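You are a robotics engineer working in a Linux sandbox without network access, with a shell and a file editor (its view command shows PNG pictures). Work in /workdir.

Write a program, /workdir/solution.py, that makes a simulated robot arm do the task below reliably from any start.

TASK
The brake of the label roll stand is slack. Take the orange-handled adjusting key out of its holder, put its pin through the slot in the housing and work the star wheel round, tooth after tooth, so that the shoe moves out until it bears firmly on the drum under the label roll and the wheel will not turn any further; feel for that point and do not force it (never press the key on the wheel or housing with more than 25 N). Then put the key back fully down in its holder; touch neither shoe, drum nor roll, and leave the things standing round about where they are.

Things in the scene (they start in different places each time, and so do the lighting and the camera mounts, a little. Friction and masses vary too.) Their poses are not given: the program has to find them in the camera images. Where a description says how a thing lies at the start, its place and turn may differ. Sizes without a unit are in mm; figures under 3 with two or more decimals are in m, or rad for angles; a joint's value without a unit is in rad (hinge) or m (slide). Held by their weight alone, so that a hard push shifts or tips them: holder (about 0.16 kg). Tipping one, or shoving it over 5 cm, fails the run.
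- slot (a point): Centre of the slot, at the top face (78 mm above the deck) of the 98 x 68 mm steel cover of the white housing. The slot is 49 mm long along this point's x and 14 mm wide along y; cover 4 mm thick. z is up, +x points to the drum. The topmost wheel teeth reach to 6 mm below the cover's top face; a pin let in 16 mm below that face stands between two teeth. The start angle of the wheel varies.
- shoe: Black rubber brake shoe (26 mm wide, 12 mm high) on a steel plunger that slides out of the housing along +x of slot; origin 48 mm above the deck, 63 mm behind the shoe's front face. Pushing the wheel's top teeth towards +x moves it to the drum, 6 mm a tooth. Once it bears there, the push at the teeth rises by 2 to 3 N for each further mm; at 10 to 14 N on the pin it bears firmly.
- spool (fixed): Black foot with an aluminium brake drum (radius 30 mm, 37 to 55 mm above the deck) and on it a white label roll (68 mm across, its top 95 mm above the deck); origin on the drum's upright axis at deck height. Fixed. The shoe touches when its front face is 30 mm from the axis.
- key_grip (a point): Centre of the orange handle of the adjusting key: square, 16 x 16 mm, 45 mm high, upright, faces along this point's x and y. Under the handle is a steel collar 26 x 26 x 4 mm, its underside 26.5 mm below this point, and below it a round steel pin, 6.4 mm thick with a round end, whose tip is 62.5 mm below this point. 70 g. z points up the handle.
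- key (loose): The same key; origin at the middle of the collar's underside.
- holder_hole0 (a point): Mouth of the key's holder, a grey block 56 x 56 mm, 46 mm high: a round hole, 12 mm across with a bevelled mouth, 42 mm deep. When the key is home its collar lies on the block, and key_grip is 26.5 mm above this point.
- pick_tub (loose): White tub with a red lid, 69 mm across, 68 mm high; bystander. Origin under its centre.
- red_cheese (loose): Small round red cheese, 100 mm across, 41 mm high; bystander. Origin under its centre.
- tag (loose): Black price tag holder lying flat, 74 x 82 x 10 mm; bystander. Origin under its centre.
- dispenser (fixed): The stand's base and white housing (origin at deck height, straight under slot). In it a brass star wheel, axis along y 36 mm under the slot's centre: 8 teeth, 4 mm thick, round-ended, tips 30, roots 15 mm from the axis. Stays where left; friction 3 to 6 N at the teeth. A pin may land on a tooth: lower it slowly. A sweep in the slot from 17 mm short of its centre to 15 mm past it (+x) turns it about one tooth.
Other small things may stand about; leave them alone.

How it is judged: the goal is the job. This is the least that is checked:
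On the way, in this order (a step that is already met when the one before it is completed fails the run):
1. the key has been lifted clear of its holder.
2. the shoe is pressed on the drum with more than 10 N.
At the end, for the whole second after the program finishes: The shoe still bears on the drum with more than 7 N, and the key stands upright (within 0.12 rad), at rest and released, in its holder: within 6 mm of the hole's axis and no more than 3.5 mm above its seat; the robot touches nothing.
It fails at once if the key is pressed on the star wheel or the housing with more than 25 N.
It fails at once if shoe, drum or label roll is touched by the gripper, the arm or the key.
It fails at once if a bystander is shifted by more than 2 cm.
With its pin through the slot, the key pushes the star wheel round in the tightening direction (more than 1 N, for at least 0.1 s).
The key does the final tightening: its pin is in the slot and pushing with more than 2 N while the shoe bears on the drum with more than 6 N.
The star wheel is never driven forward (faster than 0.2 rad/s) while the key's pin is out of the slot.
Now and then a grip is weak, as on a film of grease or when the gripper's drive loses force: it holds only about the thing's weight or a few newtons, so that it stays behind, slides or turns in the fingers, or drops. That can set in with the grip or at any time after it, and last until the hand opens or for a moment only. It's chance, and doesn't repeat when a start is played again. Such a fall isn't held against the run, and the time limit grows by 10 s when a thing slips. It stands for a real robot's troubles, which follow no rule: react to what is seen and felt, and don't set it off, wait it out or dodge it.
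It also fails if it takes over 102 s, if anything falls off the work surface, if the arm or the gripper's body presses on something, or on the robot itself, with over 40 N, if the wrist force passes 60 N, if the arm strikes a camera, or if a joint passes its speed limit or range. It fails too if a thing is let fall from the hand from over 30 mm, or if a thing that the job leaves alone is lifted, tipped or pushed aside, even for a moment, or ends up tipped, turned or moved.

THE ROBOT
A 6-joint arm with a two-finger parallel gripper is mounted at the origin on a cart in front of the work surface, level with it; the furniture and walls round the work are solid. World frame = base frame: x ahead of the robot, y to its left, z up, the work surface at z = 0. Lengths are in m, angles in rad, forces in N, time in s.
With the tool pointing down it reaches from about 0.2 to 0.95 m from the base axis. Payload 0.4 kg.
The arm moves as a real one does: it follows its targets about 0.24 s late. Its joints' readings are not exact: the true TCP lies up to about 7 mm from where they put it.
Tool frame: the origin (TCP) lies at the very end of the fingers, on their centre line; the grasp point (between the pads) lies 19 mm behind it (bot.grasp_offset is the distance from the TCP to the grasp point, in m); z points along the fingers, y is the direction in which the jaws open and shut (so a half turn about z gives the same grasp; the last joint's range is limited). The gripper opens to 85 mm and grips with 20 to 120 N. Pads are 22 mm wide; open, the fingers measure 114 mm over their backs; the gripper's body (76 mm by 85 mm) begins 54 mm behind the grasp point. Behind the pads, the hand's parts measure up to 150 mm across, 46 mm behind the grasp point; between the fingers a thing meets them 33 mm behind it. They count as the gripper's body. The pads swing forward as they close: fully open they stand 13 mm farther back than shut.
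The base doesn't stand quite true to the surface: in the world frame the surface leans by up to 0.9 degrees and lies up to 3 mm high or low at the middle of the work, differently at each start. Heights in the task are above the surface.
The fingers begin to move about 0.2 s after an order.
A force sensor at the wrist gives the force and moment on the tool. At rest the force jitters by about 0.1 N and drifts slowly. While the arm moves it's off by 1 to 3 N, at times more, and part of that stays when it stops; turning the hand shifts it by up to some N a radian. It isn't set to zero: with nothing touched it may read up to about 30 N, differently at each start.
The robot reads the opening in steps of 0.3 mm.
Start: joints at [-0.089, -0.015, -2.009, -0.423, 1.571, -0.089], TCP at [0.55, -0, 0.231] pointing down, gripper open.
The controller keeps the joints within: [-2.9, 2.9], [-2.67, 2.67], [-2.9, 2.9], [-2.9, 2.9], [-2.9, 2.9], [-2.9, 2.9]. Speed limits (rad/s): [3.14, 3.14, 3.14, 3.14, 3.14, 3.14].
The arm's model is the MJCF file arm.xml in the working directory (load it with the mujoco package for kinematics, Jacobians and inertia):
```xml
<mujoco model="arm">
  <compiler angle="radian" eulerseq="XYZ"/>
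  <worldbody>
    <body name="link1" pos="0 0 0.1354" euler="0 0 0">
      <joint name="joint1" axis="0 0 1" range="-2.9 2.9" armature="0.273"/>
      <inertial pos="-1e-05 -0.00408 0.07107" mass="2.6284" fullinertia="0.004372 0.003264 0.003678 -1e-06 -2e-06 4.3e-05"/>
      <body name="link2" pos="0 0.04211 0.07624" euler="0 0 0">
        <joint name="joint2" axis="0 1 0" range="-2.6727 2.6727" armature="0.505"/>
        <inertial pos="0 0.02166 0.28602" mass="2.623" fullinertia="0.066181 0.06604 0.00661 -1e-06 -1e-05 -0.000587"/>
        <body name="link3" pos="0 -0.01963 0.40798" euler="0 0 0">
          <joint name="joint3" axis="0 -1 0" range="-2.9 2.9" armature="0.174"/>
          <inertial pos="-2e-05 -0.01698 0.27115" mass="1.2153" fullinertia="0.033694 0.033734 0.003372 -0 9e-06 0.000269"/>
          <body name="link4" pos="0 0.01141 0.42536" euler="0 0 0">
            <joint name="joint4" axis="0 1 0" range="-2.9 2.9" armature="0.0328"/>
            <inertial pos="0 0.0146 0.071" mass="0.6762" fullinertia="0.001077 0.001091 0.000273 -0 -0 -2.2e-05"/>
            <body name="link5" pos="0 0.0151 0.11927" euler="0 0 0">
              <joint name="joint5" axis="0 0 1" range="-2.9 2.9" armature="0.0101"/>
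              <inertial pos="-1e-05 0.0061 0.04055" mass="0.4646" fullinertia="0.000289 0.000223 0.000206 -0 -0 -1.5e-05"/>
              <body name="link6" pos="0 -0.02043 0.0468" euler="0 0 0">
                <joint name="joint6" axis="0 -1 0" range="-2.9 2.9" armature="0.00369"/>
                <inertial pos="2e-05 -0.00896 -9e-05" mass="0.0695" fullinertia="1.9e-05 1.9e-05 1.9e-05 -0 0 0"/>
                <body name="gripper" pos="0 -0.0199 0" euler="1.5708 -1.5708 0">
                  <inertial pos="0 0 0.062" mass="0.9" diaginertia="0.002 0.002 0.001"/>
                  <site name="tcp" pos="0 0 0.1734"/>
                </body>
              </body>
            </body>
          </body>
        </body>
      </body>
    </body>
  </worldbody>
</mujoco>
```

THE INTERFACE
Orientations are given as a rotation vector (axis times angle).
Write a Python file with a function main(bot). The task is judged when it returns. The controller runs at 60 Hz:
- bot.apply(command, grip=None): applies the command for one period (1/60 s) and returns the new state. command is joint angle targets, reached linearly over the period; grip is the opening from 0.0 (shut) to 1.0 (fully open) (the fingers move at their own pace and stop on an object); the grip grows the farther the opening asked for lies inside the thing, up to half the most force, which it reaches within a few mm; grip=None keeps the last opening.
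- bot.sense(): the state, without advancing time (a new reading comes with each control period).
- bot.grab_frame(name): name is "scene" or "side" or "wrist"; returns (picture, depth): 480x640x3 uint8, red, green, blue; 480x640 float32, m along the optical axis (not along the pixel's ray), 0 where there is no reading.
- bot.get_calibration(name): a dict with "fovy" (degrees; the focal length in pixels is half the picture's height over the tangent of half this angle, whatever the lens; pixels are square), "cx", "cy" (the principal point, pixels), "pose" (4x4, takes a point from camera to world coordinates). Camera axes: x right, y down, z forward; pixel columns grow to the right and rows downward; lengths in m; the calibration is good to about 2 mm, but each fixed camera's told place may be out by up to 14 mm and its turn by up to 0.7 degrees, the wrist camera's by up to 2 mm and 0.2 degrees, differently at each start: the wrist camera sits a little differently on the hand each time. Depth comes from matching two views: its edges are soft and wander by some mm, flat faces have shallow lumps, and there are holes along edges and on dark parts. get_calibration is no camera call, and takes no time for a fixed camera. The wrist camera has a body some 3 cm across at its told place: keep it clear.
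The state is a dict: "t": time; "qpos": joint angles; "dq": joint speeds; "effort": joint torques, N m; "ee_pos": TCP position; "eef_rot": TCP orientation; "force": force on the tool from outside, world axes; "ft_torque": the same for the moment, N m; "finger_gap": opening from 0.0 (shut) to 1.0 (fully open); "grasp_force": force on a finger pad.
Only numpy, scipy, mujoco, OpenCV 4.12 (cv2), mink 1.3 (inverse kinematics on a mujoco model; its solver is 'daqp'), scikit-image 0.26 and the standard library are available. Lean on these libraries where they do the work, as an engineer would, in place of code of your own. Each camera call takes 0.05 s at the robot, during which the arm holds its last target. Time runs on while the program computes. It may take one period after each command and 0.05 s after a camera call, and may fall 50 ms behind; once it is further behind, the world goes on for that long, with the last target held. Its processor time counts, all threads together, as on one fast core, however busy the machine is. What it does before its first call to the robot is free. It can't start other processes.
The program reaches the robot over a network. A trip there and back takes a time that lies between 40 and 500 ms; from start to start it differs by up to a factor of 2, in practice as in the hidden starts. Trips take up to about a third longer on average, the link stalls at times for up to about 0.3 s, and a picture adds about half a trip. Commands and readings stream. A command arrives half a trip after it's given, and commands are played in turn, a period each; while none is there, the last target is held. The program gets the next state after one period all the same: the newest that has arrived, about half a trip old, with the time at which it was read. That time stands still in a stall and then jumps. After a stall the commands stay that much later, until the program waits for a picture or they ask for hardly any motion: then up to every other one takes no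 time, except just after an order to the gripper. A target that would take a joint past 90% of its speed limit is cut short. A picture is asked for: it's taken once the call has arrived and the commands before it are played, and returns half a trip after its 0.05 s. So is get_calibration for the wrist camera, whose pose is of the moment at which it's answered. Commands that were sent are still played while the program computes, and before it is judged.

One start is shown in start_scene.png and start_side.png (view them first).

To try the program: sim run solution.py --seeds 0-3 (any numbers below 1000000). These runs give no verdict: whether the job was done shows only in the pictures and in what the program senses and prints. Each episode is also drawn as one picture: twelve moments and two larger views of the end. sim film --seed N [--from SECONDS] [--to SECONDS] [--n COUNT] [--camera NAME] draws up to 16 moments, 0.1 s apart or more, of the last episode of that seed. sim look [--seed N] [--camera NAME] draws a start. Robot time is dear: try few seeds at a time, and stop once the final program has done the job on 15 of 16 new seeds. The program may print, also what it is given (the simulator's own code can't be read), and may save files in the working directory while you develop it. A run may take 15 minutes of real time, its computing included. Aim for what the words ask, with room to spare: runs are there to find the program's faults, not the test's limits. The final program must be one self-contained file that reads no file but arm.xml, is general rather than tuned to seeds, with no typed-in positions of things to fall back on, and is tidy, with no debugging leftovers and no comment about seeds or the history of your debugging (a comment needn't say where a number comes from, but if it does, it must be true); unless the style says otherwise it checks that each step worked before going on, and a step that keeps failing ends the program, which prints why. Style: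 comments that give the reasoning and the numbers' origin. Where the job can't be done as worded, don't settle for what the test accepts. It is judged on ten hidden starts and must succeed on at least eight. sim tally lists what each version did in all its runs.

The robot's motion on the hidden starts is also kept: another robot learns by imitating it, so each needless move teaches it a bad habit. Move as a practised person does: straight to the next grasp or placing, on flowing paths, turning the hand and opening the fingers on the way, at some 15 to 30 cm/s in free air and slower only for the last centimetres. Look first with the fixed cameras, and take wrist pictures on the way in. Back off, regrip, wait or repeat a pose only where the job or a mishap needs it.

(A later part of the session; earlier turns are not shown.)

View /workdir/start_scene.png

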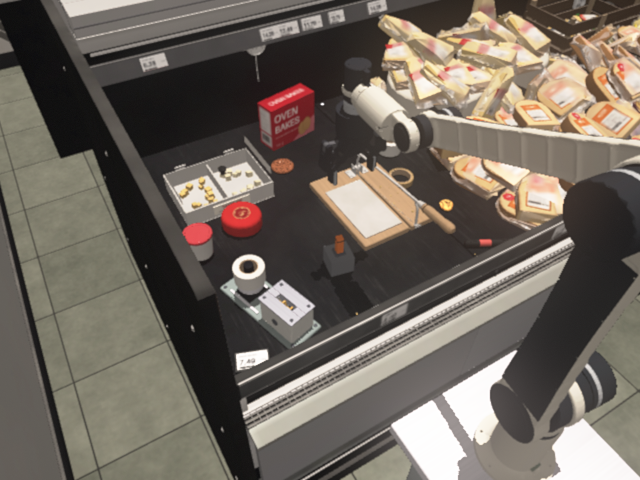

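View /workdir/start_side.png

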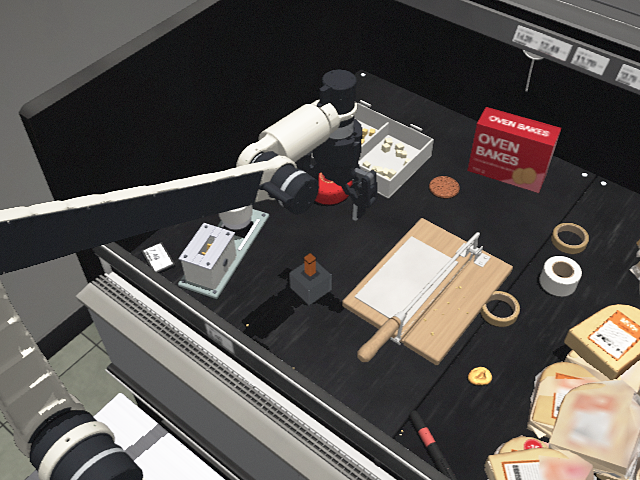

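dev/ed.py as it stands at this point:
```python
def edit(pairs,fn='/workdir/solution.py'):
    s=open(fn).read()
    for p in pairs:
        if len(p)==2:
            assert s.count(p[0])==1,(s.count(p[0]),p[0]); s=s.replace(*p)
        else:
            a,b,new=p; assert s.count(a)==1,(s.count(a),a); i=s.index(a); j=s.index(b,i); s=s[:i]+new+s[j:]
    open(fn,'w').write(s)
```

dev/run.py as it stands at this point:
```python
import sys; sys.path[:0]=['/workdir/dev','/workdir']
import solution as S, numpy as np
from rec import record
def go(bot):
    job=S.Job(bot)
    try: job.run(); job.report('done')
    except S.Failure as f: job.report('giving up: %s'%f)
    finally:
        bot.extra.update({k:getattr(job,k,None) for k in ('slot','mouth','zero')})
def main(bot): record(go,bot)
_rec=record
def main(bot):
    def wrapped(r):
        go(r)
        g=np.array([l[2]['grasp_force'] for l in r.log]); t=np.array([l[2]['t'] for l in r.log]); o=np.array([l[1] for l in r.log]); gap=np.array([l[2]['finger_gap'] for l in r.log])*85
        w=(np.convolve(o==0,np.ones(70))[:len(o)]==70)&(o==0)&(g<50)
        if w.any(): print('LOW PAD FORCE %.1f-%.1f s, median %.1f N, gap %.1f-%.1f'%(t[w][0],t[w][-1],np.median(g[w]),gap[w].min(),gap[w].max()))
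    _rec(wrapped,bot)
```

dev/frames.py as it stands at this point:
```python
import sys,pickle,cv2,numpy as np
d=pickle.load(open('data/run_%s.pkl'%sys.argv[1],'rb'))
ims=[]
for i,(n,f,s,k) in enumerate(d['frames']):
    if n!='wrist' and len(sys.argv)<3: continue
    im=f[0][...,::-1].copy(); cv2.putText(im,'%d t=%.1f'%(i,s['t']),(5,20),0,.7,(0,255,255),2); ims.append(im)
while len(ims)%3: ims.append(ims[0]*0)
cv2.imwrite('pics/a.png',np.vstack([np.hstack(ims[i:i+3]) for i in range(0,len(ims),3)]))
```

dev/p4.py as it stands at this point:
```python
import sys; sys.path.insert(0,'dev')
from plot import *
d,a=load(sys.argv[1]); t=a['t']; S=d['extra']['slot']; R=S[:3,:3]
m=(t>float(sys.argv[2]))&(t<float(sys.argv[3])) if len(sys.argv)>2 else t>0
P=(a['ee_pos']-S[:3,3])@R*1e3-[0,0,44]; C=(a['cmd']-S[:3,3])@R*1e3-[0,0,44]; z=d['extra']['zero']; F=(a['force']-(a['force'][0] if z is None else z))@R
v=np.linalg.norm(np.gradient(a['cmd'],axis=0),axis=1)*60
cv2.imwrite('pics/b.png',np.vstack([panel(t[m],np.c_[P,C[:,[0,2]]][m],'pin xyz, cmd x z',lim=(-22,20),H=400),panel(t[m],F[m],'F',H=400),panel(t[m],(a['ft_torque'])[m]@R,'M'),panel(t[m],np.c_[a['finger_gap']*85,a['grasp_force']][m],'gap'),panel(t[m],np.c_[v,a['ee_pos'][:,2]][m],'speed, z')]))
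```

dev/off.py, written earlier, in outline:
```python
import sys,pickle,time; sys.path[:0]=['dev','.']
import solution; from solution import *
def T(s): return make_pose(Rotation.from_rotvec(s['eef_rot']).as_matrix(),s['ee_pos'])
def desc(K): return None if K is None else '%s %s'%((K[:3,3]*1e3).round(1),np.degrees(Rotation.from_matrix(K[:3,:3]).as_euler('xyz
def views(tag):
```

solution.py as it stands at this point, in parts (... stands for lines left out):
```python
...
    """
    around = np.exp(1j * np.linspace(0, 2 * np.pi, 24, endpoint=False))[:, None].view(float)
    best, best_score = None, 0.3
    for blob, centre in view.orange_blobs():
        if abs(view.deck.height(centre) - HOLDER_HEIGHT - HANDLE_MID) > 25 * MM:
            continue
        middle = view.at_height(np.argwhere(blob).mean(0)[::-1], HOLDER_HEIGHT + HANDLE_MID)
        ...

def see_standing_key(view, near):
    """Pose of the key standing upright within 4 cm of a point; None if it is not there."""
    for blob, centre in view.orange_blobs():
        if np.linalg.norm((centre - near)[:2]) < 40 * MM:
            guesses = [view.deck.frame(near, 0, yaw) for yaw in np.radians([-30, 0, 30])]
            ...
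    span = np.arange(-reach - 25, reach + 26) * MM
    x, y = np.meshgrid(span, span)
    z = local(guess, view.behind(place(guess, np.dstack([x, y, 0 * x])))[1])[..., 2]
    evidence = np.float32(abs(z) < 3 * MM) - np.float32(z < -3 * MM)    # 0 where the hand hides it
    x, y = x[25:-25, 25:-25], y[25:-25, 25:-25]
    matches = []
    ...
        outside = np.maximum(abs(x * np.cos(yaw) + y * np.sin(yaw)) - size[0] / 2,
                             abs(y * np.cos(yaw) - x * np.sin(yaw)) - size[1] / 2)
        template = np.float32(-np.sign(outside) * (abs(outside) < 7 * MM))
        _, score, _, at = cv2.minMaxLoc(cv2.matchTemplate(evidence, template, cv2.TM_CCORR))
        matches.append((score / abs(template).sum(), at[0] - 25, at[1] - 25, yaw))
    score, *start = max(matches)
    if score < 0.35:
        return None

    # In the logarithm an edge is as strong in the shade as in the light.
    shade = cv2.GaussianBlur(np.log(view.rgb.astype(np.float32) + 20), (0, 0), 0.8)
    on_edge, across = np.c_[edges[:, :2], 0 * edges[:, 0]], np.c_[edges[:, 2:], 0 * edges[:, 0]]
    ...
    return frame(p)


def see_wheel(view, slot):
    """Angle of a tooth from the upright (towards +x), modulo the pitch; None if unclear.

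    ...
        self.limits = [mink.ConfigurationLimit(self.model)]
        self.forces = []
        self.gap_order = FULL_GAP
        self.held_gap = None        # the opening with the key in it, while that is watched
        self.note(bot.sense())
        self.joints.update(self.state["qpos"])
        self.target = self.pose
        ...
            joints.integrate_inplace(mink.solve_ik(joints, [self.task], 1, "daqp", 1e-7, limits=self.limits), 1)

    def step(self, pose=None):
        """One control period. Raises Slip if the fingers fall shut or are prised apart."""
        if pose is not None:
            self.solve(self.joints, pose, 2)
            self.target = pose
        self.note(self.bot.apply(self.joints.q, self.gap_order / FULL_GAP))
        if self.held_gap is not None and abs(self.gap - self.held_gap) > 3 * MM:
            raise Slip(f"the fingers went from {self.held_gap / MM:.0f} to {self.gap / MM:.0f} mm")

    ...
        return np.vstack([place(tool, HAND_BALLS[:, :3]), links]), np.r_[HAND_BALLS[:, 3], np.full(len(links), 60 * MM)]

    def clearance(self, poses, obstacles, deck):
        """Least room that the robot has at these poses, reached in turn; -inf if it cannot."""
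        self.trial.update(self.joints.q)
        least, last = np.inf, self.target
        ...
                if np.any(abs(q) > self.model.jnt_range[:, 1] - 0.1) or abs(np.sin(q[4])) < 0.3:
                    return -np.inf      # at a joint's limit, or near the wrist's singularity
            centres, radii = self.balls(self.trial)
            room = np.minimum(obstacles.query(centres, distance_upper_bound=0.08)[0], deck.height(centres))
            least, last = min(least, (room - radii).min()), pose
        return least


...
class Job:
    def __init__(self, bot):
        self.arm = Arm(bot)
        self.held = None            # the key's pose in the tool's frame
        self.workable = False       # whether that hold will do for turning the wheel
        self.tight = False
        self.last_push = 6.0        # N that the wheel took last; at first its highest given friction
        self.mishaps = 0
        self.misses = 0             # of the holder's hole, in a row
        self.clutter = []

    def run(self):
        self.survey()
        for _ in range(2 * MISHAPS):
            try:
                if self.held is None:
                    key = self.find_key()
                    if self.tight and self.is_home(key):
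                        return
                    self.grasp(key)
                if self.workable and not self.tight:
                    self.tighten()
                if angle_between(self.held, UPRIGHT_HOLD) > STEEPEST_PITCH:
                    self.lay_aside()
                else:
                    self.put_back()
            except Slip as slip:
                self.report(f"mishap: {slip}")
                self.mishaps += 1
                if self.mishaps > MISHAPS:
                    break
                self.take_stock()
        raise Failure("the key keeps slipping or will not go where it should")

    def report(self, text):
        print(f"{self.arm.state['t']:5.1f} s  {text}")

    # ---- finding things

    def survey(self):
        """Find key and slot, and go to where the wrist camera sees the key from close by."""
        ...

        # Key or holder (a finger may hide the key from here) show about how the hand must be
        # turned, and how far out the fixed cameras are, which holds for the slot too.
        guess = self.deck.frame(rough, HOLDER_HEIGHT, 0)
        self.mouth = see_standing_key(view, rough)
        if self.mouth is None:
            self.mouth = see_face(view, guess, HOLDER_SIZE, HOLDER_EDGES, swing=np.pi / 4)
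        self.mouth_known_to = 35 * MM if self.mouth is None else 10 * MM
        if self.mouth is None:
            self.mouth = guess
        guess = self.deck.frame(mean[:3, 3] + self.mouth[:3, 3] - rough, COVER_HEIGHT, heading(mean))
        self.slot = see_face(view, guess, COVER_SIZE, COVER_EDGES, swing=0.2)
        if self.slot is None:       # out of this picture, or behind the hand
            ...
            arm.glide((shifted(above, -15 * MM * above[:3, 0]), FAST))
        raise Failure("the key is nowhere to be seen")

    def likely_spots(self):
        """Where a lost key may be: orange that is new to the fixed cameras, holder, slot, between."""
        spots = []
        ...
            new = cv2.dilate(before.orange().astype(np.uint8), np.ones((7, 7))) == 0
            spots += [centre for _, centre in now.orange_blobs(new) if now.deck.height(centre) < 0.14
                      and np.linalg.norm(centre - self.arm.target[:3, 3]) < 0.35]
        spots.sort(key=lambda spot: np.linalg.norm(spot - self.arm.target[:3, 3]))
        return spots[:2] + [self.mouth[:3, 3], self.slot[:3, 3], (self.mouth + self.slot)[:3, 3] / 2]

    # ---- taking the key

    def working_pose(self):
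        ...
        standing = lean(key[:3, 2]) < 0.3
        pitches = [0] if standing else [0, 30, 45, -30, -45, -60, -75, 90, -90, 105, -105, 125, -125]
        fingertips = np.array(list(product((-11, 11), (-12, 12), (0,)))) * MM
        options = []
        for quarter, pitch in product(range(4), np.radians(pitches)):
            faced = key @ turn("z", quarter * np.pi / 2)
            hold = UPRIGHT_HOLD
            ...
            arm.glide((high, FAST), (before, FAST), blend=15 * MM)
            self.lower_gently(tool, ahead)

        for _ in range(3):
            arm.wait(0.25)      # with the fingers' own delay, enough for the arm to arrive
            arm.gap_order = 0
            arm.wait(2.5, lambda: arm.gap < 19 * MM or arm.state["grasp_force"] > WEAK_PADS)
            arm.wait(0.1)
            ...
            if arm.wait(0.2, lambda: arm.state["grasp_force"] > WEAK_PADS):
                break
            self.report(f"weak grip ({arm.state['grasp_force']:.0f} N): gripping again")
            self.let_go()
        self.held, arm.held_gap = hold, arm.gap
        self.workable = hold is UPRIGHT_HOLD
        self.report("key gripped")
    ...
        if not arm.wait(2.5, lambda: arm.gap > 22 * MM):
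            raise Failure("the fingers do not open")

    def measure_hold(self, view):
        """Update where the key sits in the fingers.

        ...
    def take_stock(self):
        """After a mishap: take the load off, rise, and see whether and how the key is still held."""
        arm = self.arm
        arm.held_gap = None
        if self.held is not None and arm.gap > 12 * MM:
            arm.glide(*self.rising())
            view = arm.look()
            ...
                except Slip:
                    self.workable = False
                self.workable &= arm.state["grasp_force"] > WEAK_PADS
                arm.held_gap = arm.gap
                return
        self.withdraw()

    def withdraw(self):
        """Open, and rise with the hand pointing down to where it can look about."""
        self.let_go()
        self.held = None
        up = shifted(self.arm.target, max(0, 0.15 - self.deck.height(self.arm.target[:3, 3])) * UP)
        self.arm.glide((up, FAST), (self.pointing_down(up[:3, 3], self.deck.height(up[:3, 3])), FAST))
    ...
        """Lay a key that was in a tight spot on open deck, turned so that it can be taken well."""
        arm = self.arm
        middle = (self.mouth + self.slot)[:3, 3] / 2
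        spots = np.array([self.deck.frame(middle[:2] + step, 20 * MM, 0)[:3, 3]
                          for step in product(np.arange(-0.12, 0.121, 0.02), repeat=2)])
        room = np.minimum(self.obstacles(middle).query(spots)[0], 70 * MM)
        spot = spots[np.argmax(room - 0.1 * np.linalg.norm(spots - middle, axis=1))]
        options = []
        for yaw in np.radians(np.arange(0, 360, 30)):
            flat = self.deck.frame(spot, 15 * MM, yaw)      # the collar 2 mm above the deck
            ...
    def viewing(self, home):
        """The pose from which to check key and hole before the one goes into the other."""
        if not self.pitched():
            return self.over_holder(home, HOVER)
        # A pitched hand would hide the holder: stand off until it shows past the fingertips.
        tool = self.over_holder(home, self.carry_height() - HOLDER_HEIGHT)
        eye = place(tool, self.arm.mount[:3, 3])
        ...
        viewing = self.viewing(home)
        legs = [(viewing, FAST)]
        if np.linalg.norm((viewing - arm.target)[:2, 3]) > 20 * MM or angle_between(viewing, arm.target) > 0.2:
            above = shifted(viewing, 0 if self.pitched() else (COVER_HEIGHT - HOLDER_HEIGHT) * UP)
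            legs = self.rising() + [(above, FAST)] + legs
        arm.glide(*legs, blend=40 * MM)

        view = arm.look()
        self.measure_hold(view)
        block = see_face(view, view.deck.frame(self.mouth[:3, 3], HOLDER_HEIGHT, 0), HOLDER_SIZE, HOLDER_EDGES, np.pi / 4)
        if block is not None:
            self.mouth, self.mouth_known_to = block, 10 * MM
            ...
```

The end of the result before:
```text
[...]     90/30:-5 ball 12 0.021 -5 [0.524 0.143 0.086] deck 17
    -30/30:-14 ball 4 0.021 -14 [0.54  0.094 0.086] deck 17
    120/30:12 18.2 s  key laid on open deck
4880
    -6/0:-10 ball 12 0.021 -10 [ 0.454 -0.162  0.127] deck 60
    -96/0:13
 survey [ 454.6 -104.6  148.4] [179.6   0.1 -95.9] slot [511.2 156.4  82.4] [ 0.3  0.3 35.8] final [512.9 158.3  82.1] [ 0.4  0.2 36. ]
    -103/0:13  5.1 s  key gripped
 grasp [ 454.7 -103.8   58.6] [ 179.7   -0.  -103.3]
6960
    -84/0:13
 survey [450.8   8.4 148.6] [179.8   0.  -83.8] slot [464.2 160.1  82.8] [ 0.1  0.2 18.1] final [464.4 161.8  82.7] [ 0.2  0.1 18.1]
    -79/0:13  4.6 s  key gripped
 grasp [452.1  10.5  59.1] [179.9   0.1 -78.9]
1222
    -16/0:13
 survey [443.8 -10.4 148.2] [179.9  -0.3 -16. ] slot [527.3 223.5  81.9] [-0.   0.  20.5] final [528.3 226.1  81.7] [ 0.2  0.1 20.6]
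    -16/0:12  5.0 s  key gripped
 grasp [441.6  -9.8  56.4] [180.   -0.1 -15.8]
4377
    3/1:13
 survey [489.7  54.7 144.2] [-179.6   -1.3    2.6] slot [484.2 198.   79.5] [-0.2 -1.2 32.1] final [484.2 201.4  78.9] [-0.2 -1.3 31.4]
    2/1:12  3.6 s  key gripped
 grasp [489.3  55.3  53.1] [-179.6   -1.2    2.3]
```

```bash
cd /workdir; python - <<'E'
import sys; sys.path.insert(0,'dev')
from ed import edit
edit([
('''        """Least room that the robot has at these poses, reached in turn; -inf if it cannot."""''','''        """Least room that the robot has at these poses, reached in turn. Where there is none,
        minus the sum of its overlaps; -inf if the joints cannot get there."""'''),
("            room = np.minimum(obstacles.query","        return least",'''            room = np.minimum(obstacles.query(centres, distance_upper_bound=0.08)[0], deck.height(centres)) - radii
            least, last = min(least, room.min() if room.min() > 0 else room[room <= 0].sum()), pose
'''),
("        spots = np.array([self.deck.frame(middle","        options = []\n        for yaw",'''        spots = middle[:2] + list(product(np.arange(-0.14, 0.141, 0.02), repeat=2))
        room = cKDTree(np.vstack(self.clutter + [self.far_clutter])[:, :2]).query(spots)[0]
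        spot = spots[np.argmax(room - 0.1 * np.linalg.norm(spots - middle[:2], axis=1))]
'''),
])
E
OMP_NUM_THREADS=1 python dev/replay.py drop3 drop2 2>&1 | grep -v ball | cut -c1-200; OMP_NUM_THREADS=1 python dev/replay.py drop3 2>&1 | head -12;  sim run dev/run.py --seeds 10-15
```

```text
drop3
    180/1:-inf
 survey [ 421.5 -149.5  144.8] [-179.2   -0.6   -0. ] slot [425.7  70.6  81.6] [ 0.5 -0.9 17.7] final [425.7  70.6  81.6] [ 0.5 -0.9 17.5]
  5.1 s  key gripped
 grasp [ 433.3 -157.4   54.5] [-179.4   -0.7    3. ]
    77/30:9 17.0 s  key gripped
[447.6   5.9  11.5] [176.2 -30.3  76.8] 125.00000000000001
    -120/31:-inf
 Failure('there is no room for the hand') [447.6   5.9  11.5] [176.2 -30.3  76.8]
drop2
    -27/0:13
 survey [465.2  -2.6 152. ] [180.    0.4 -27.1] slot [578.4 129.9  86.2] [ 0.4  0.2 19.6] final [570.9 131.1  86.4] [ 0.4  0.2 19.2]
    -29/0:13  4.6 s  key gripped
 grasp [464.5  -2.6  61.8] [-179.8    0.4  -28.9]
 13.7 s  key gripped
[497.5 110.9  12.5] [177.6  -8.8  41.8] 105.00000000000001
    -90/30:9 18.2 s  key laid on open deck
drop3
    -0/1:4    -90/1:-8 ball 4 0.021 -8 [ 0.469 -0.163  0.12 ] deck 60
    90/1:-8 ball 12 0.021 -8 [ 0.469 -0.163  0.12 ] deck 60
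    180/1:-inf
 survey [ 421.5 -149.5  144.8] [-179.2   -0.6   -0. ] slot [425.7  70.6  81.6] [ 0.5 -0.9 17.7] final [425.7  70.6  81.6] [ 0.5 -0.9 17.5]
    3/1:-11 ball 14 0.026000000000000002 -6 [ 0.427 -0.175  0.132] deck 60
    -87/1:-27 ball 4 0.021 -12 [ 0.48  -0.164  0.119] deck 60
    93/1:-27 ball 12 0.021 -12 [ 0.48  -0.164  0.119] deck 60
    -177/1:-11 ball 7 0.026000000000000002 -6 [ 0.427 -0.175  0.132] deck 60
  5.1 s  key gripped
 grasp [ 433.3 -157.4   54.5] [-179.4   -0.7    3. ]
    73/35:-104 ball 15 0.026000000000000002 -24 [0.476 0.065 0.084] deck 9
seed 10: ran (41.9 s, 0.58 s of it while the program computed)
  peaks (forces smoothed over 0.04 s; joint_speed as a share of its limit): {'wrist_N': 12.5, 'joint_speed': 0.31}
  printed:
      6.2 s  key gripped
     14.4 s  one tooth on, at 4.0 N
     20.2 s  one tooth on, at 4.2 N
     26.0 s  one tooth on, at 4.2 N
     32.6 s  the shoe bears firmly, with 13.0 N on the pin
     38.8 s  key let go in its holder
     40.4 s  done
    LOW PAD FORCE 6.6-38.3 s, median 22.7 N, gap 15.7-16.0
    tag 9767
seed 11: ran (31.31 s, 0.73 s of it while the program computed)
  peaks (forces smoothed over 0.04 s; joint_speed as a share of its limit): {'wrist_N': 14.76, 'joint_speed': 0.48}
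  printed:
      5.9 s  key gripped
     15.8 s  one tooth on, at 4.0 N
     21.5 s  the shoe bears firmly, with 13.0 N on the pin
     28.2 s  key let go in its holder
     29.7 s  done
    tag 5291
seed 12: ran (12.49 s, 0.41 s of it while the program computed)
  peaks (forces smoothed over 0.04 s; joint_speed as a share of its limit): {'wrist_N': 2.32, 'joint_speed': 0.22}
  printed:
     11.0 s  giving up: the key is nowhere to be seen
    tag 9949
seed 13: ran (31.27 s, 0.51 s of it while the program computed)
  peaks (forces smoothed over 0.04 s; joint_speed as a share of its limit): {'wrist_N': 14.82, 'joint_speed': 0.49}
  printed:
      6.1 s  key gripped
     15.6 s  one tooth on, at 3.9 N
     21.8 s  the shoe bears firmly, with 13.5 N on the pin
     28.1 s  key let go in its holder
     29.8 s  done
    tag 7227
seed 14: ran (36.35 s, 0.5 s of it while the program computed)
  peaks (forces smoothed over 0.04 s; joint_speed as a share of its limit): {'wrist_N': 14.13, 'joint_speed': 0.47}
  printed:
      5.0 s  key gripped
     12.4 s  one tooth on, at 3.9 N
     17.8 s  one tooth on, at 4.3 N
     23.1 s  one tooth on, at 3.8 N
     27.4 s  the shoe bears firmly, with 13.0 N on the pin
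     33.2 s  key let go in its holder
     34.8 s  done
    tag 8706
seed 15: ran (35.08 s, 0.49 s of it while the program computed)
  peaks (forces smoothed over 0.04 s; joint_speed as a share of its limit): {'wrist_N': 13.27, 'joint_speed': 0.32}
  printed:
      5.2 s  key gripped
     12.5 s  one tooth on, at 4.4 N
     17.1 s  one tooth on, at 4.2 N
     21.5 s  one tooth on, at 3.8 N
     26.3 s  the shoe bears firmly, with 13.0 N on the pin
     32.1 s  key let go in its holder
     33.6 s  done
    tag 9436
seed 10 drawn, picture: /workdir/pics/film_22_10.png
seed 11 drawn, picture: /workdir/pics/film_22_11.png
seed 12 drawn, picture: /workdir/pics/film_22_12.png
seed 13 drawn, picture: /workdir/pics/film_22_13.png
seed 14 drawn, picture: /workdir/pics/film_22_14.png
seed 15 drawn, picture: /workdir/pics/film_22_15.png
6 run
```

```bash
cd /workdir; python dev/frames.py 9949 all; python dev/p4.py 9767; cp data/run_9949.pkl data/run_hidden.pkl
```

View /workdir/pics/a.png

View /workdir/pics/b.png

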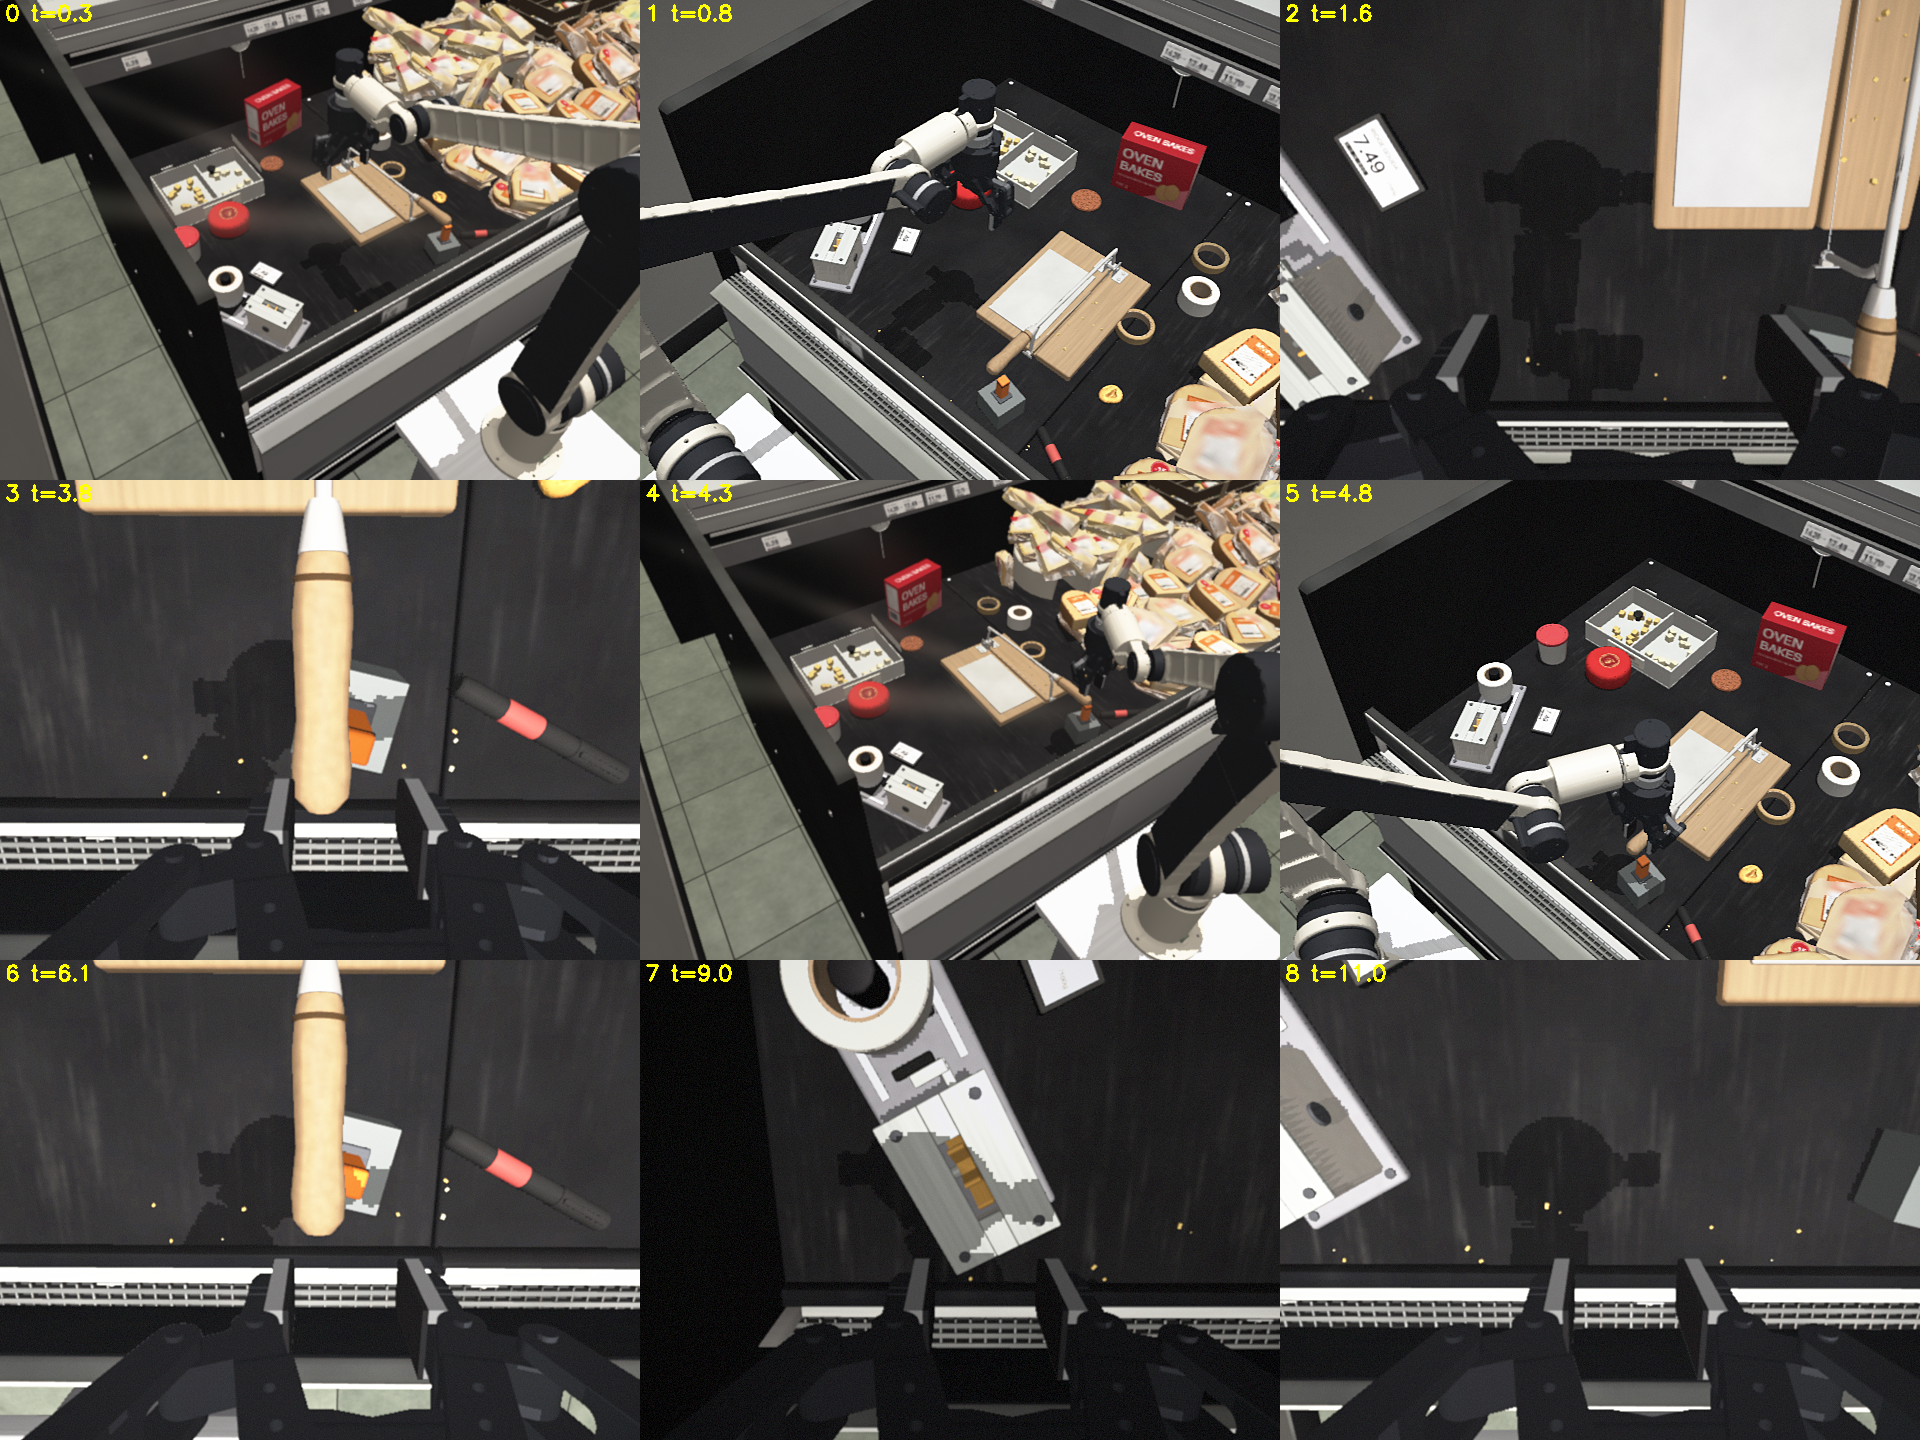

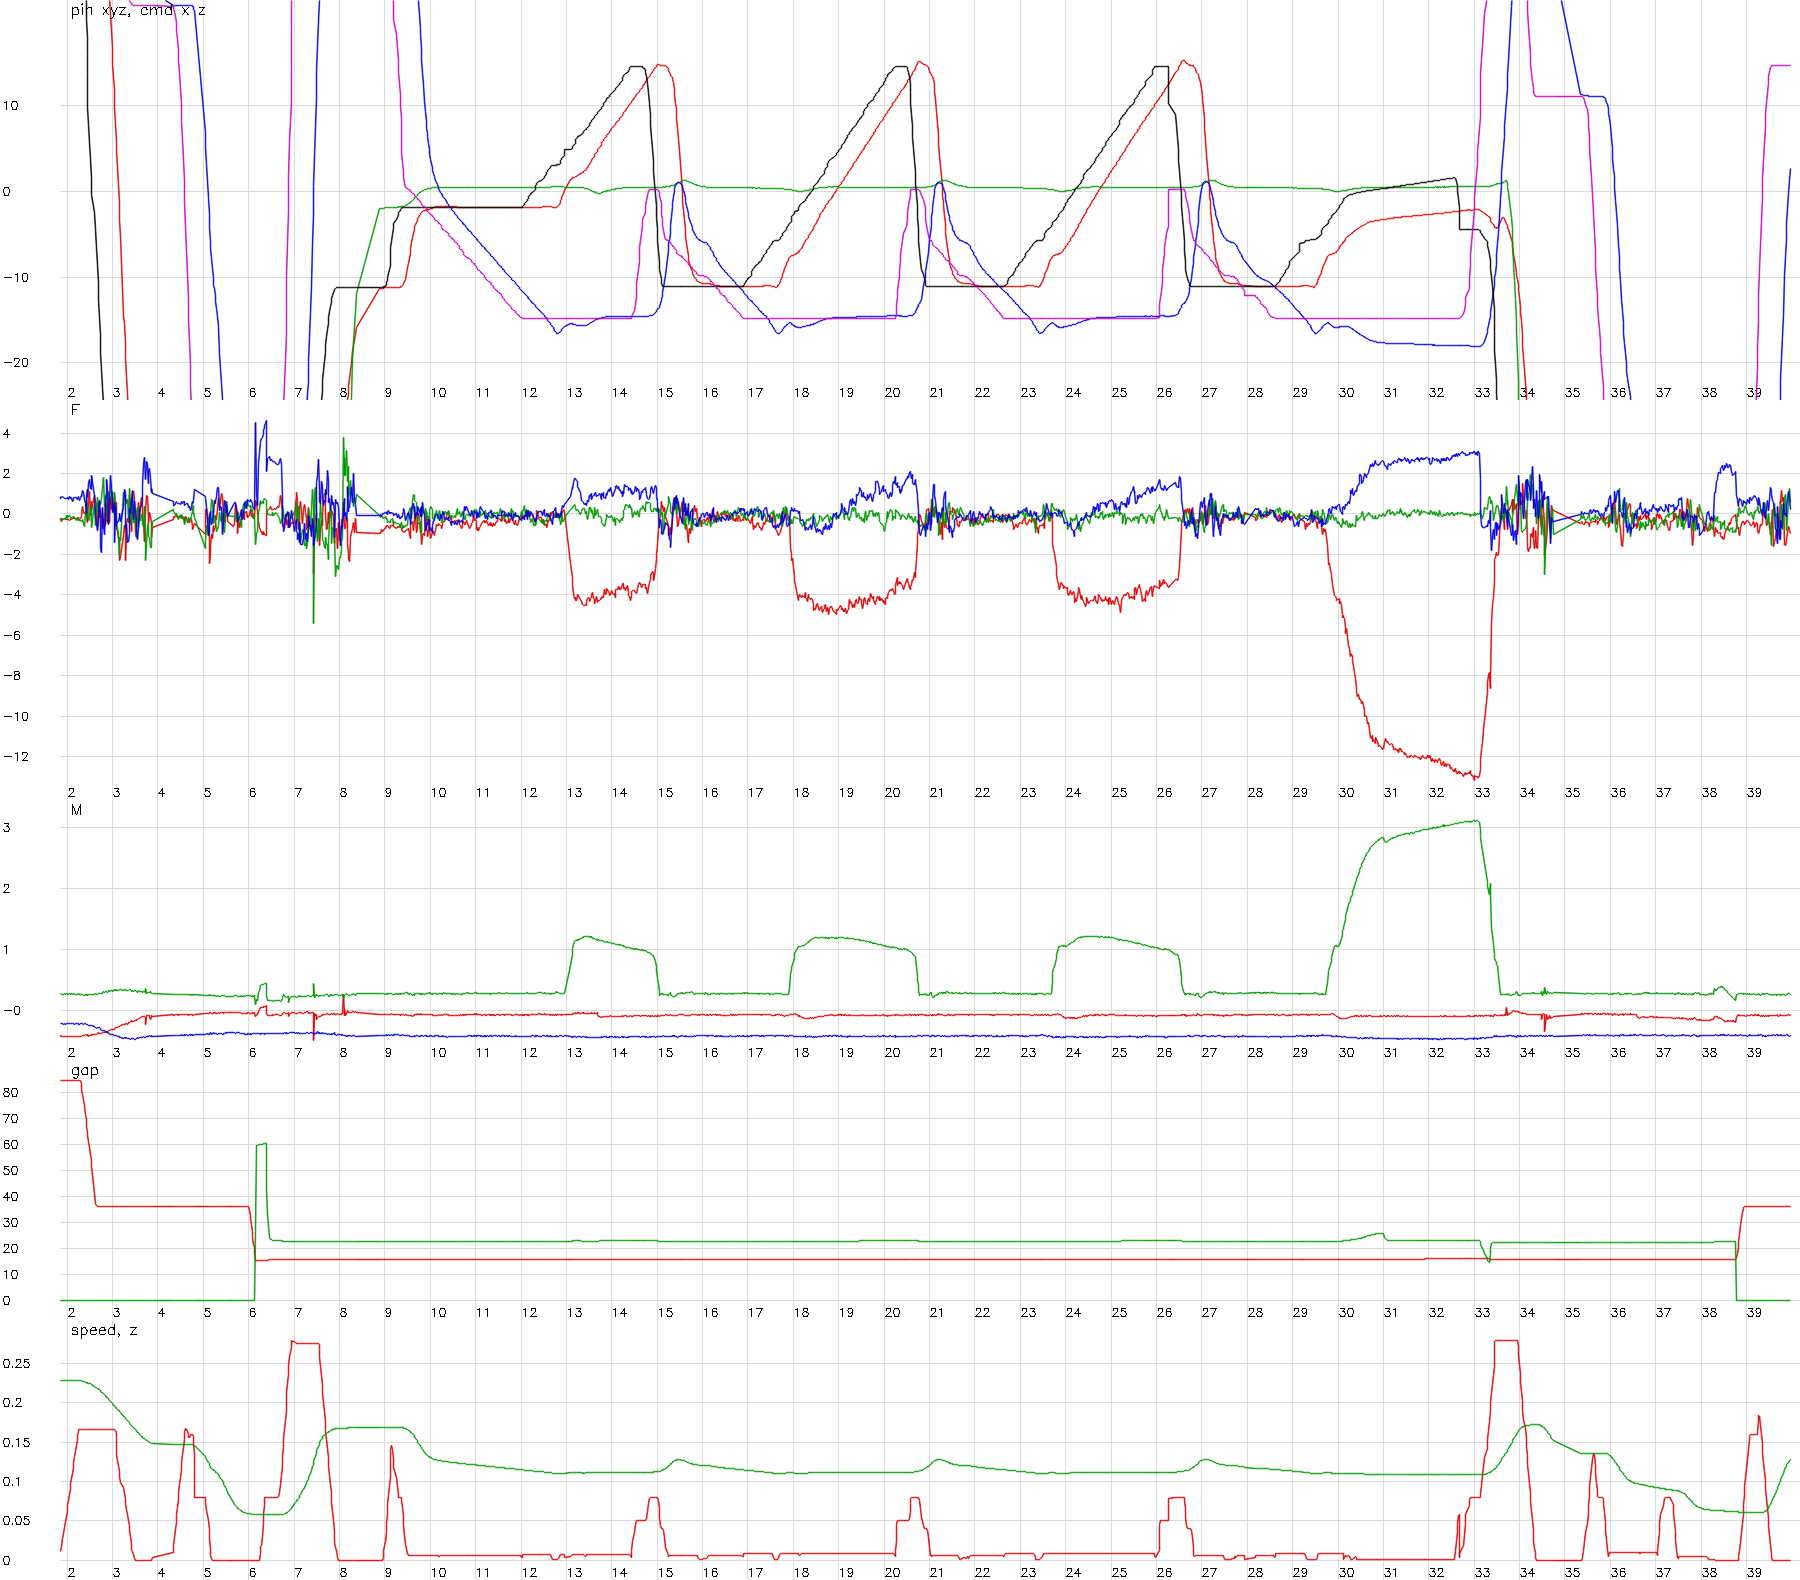

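```bash
cd /workdir; python - <<'E'
import sys; sys.path.insert(0,'dev')
from ed import edit
edit([
# face finder: judge by what is in sight
("        _, score, _, at = cv2.minMaxLoc","    # In the logarithm",'''        _, score, _, (i, j) = cv2.minMaxLoc(cv2.matchTemplate(evidence, template, cv2.TM_CCORR))
        in_sight = abs(evidence[j:j + len(x), i:i + len(x)] * template).sum()
        matches.append((score, in_sight, abs(template).sum(), i - 25, j - 25, yaw))
    score, in_sight, whole, *start = max(matches)
    if in_sight < 0.3 * whole or score < 0.65 * in_sight:
        return None

'''),
("# 0 where the hand hides it","# 0 where something hides it"),
("def see_wheel",'''def see_holder(view, near):
    """Frame of the holder's mouth, or None."""
    return see_face(view, view.deck.frame(near, HOLDER_HEIGHT, 0), HOLDER_SIZE, HOLDER_EDGES, swing=np.pi / 4)


def shows_seated_handle(view, mouth):
    """Whether the orange near the holder, even if only a part shows, is where a seated key has it."""
    axis = view.project(place(mouth, np.linspace(COLLAR_TOP + 8 * MM, 2 * HANDLE_HALF[2] - 4 * MM, 20)[:, None] * UP))
    pixel = local(view.pose, place(mouth, HANDLE_MID * UP))[2] / view.focal
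    distance = cKDTree(axis).query(np.argwhere(view.orange())[:, ::-1])[0] * pixel
    inside = (distance < 16 * MM).sum()     # half the handle's diagonal, and the pin's play in the hole
    return inside * pixel**2 > 30 * MM**2 and inside > 0.9 * (distance < 40 * MM).sum()


def see_wheel'''),
("see_face(view, guess, HOLDER_SIZE, HOLDER_EDGES, swing=np.pi / 4)","see_holder(view, rough)"),
('''        guess = self.deck.frame(rough, HOLDER_HEIGHT, 0)
''',''),
("            self.mouth = guess\n","            self.mouth = self.deck.frame(rough, HOLDER_HEIGHT, 0)\n"),
("see_face(view, view.deck.frame(self.mouth[:3, 3], HOLDER_HEIGHT, 0), HOLDER_SIZE, HOLDER_EDGES, np.pi / 4)","see_holder(view, self.mouth[:3, 3])"),
("        for blob, centre in view.orange_blobs():\n            if view.deck.height(centre) < 0.16","    def likely_spots",'''        # Something may overhang the holder. The larger block then still shows where the key is.
        # It is turned as it was put there, or else taken to be turned like the block:
        # the closing fingers square it up.
        block = see_holder(view, self.mouth[:3, 3])
        if block is not None and shows_seated_handle(view, block):
            return block if self.left_at is None else make_pose(self.left_at[:3, :3], block[:3, 3])
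        for blob, centre in view.orange_blobs():
            if view.deck.height(centre) < 0.16:
                key = see_loose_key(view, blob)
                if key is not None:
                    return key
        return None

    def find_key(self):
        """The key's pose from close by. Normally the hand is already over it."""
        arm, spots = self.arm, None
        for _ in range(7):
            view = arm.look()
            key, spin = self.key_in(view), 0
            if key is not None:
                spot = place(key, HANDLE_MID * UP)
                if np.linalg.norm((spot - arm.target[:3, 3])[:2]) < 50 * MM:
                    self.deck = view.deck
                    self.remember(view, key)
                    return key
            else:
                spots = self.likely_spots() if spots is None else spots
                if not spots:
                    break
                spot = spots.pop(0)
                if np.linalg.norm((spot - arm.target[:3, 3])[:2]) < 50 * MM:
                    # Hidden from this side: turn the camera round it, towards the joint's middle.
                    spin = 1.3 if heading(arm.target) < -0.6 else -1.3
            # High enough to clear the stand, with the spot between camera and fingers.
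            above = self.pointing_down(spot, 0.17) @ turn("z", -spin)
            arm.glide((shifted(above, -15 * MM * above[:3, 0]), FAST))
        raise Failure("the key is nowhere to be seen")

'''),
("        spots.sort(key=lambda spot","    # ---- taking",'''        usual = [self.mouth[:3, 3], self.slot[:3, 3], (self.mouth + self.slot)[:3, 3] / 2]
        for group in (spots, usual):
            group.sort(key=lambda spot: np.linalg.norm(spot - self.arm.target[:3, 3]))
        return spots[:2] + usual

'''),
("        self.clutter = []\n","        self.clutter = []           # points of obstacles, from wrist pictures\n        self.taken_at = None        # the tool's pose at the grip, until the pin has left the holder\n        self.left_at = None         # the key's pose when it was last let go in the holder\n"),
('''        self.held = None
        self.report("key let go''','''        self.held, self.left_at = None, home
        self.report("key let go'''),
# grip watching
("        self.held_gap = None        # the opening with the key in it, while that is watched\n","        self.watch = None           # called with each new reading while the key is carried\n"),
('''        """One control period. Raises Slip if the fingers fall shut or are prised apart."""''','''        """One control period, at a new target or the last one."""'''),
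("        if self.held_gap is not None and","    def wait",'''        if self.watch:
            self.watch()

'''),
("        self.survey()\n","    def report",'''        self.survey()
        upset = False
        for _ in range(2 * MISHAPS):
            try:
                if upset:
                    upset = False
                    self.take_stock()
                if self.held is None:
                    key = self.find_key()
                    if self.tight and self.is_home(key):
                        return
                    self.grasp(key)
                if self.workable and not self.tight:
                    self.tighten()
                if angle_between(self.held, UPRIGHT_HOLD) > STEEPEST_PITCH:
                    self.lay_aside()
                else:
                    self.put_back()
            except Slip as slip:
                self.report(f"mishap: {slip}")
                self.arm.watch, upset = None, True
                self.mishaps += 1
                if self.mishaps > MISHAPS:
                    break
        raise Failure("the key keeps slipping or will not go where it should")

'''),
("\n        for _ in range(3):\n            arm.wait(0.25)","    def measure_hold",'''        self.close_on(hold, at_home)

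    def close_on(self, hold, at_home):
        arm = self.arm
        arm.wait(0.25)      # with the fingers' own delay, enough for the arm to arrive
        arm.gap_order = 0
        arm.wait(2.5, lambda: arm.gap < 19 * MM or arm.state["grasp_force"] > WEAK_PADS)
        arm.wait(0.1)
        if not 13 * MM < arm.gap < 18 * MM:
            raise Slip(f"the fingers closed to {arm.gap / MM:.0f} mm, not on the handle's faces")
        self.held, self.workable = hold, hold is UPRIGHT_HOLD
        self.taken_at = arm.target if at_home else None
        self.held_gap, arm.watch = arm.gap, self.watch_grip
        self.report("key gripped")

    def watch_grip(self):
        """Raise Slip if the fingers fall shut or are prised apart, or if they go slack while a
        new grip is still to be had on the spot. Later a slack grip may serve as long as it holds."""
        arm = self.arm
        if self.taken_at is not None and np.linalg.norm((arm.target - self.taken_at)[:3, 3]) > 30 * MM:
            self.taken_at = None
        if abs(arm.gap - self.held_gap) > 3 * MM:
            raise Slip(f"the fingers went from {self.held_gap / MM:.0f} to {arm.gap / MM:.0f} mm")
        if self.taken_at is not None and arm.state["grasp_force"] < WEAK_PADS:
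            raise Slip(f"the grip has fallen to {arm.state['grasp_force']:.0f} N")

    def let_go(self):
        arm = self.arm
        arm.watch, arm.gap_order, self.held, self.taken_at = None, OPEN_GAP, None, None
        if not arm.wait(2.5, lambda: arm.gap > 22 * MM):
            raise Failure("the fingers do not open")

    def regrip(self):
        """The pin has not left the holder: set the key down and take hold of it again."""
        arm, tool = self.arm, self.taken_at
        zero, lifted = arm.force(8), (arm.target - tool)[2, 3]
        arm.feel(-UP, lifted, lambda: 6 * MM, lambda: (arm.force() - zero)[2] > 6)
        self.let_go()
        arm.glide((tool, NEAR))
        self.close_on(UPRIGHT_HOLD, at_home=True)

'''),
("        arm.held_gap = None\n        if self.held is not None","        if self.held is not None and arm.gap > 12 * MM and False",'') if False else
("        arm.held_gap = None\n","        if self.taken_at is not None and arm.gap > 12 * MM:\n            return self.regrip()\n"),
("                arm.held_gap = arm.gap\n","                self.held_gap, arm.watch = arm.gap, self.watch_grip\n"),
("        self.let_go()\n        self.held = None\n        up =","        self.let_go()\n        up ="),
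("        self.held, self.left_at = None, home\n","        self.left_at = home\n"),
("            return self.over_holder(home, HOVER)\n","            return self.over_holder(home, HOVER + 12 * MM)\n"),
("            above = shifted(viewing, 0 if self.pitched() else (COVER_HEIGHT - HOLDER_HEIGHT) * UP)\n",
 "            above = shifted(viewing, (self.over_holder(home, self.carry_height() - HOLDER_HEIGHT) - viewing)[2, 3] * UP)\n"),
])
E
cat > dev/t6.py <<'E'
from off import *
import glob
d,V,S=views('hidden')
for i in (2,3,6):
    b=see_holder(V[i],S[3][:3,3]); print(i,desc(see_standing_key(V[i],S[3][:3,3])),desc(b),b is not None and shows_seated_handle(V[i],b))
for fn in sorted(glob.glob('data/run_*')):
    tag=fn[9:-4]; d,V,S=views(tag); m=d['extra'].get('mouth')
    if m is None: continue
    o=[]
    for i,v in V.items():
        if d['frames'][i][0]=='wrist' and i<10:
            b=see_holder(v,m[:3,3]); o.append('%d:'%i+('-' if b is None else '%.1f%s'%(np.linalg.norm((b-m)[:2,3])*1e3,'K' if shows_seated_handle(v,b) else '')))
    print(tag,(m[:2,3]*1e3).round(),*o)
E
OMP_NUM_THREADS=1 python dev/t6.py
```

```text
2 None None False
3 None [ 411.9 -191.2   50.8] [ -0.1  -1.  -14.3] True
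6 None [ 412.9 -190.5   52.9] [ -0.2  -1.  -14.5] True
1222 [441. -10.] 2:3.5K 3:0.8K 4:- 5:4.1 6:3.1 7:4.0K 8:- 9:0.3
4377 [493.  55.] 2:2.3K 3:3.6K 4:6.8 5:2.8 6:0.4K 7:1.2 8:1.1K 9:0.7
4811 [449. -86.] 2:5.8K 3:4.3K 4:3.4K 5:4.2K 6:- 7:1.9 8:3.2K
4880 [ 453. -104.] 2:1.4K 3:1.8K 4:- 5:0.1 6:0.7K
5291 [ 387. -197.] 2:- 3:4.5K 4:- 5:0.7 6:0.8K
6134 [460.  -0.] 2:6.5K 3:5.2K 4:4.5 5:4.6 6:3.3 7:- 8:7.4 9:6.3K
6960 [451.  10.] 2:1.5K 3:1.0K 4:1.5 5:0.2 6:0.6K
7227 [481.   8.] 2:4.0K 3:2.9K 4:3.5 5:0.4 6:0.7K
8188 [ 433. -157.] 2:2.4 3:2.4K 4:- 5:-
8706 [516.  53.] 2:1.4K 3:1.7K 4:2.3 5:0.3 6:0.3K
9436 [ 414. -117.] 2:2.7K 3:1.4K 4:- 5:0.3 6:0.4K
9767 [ 413. -119.] 2:5.7K 3:4.2K 4:- 5:0.3 6:4.0K
9949 [ 408. -182.] 2:- 3:9.6K 6:9.3K 7:- 8:-
drop1 [451. -88.] 2:3.0K 3:1.4K 4:- 5:- 8:2.5 9:-
drop2 [464.  -3.] 2:1.3K 3:0.1K 4:2.0 5:2.8
drop3 [ 433. -157.] 2:2.4 3:2.4K 4:- 5:-
hidden [ 408. -182.] 2:- 3:9.6K 6:9.3K 7:- 8:-
```

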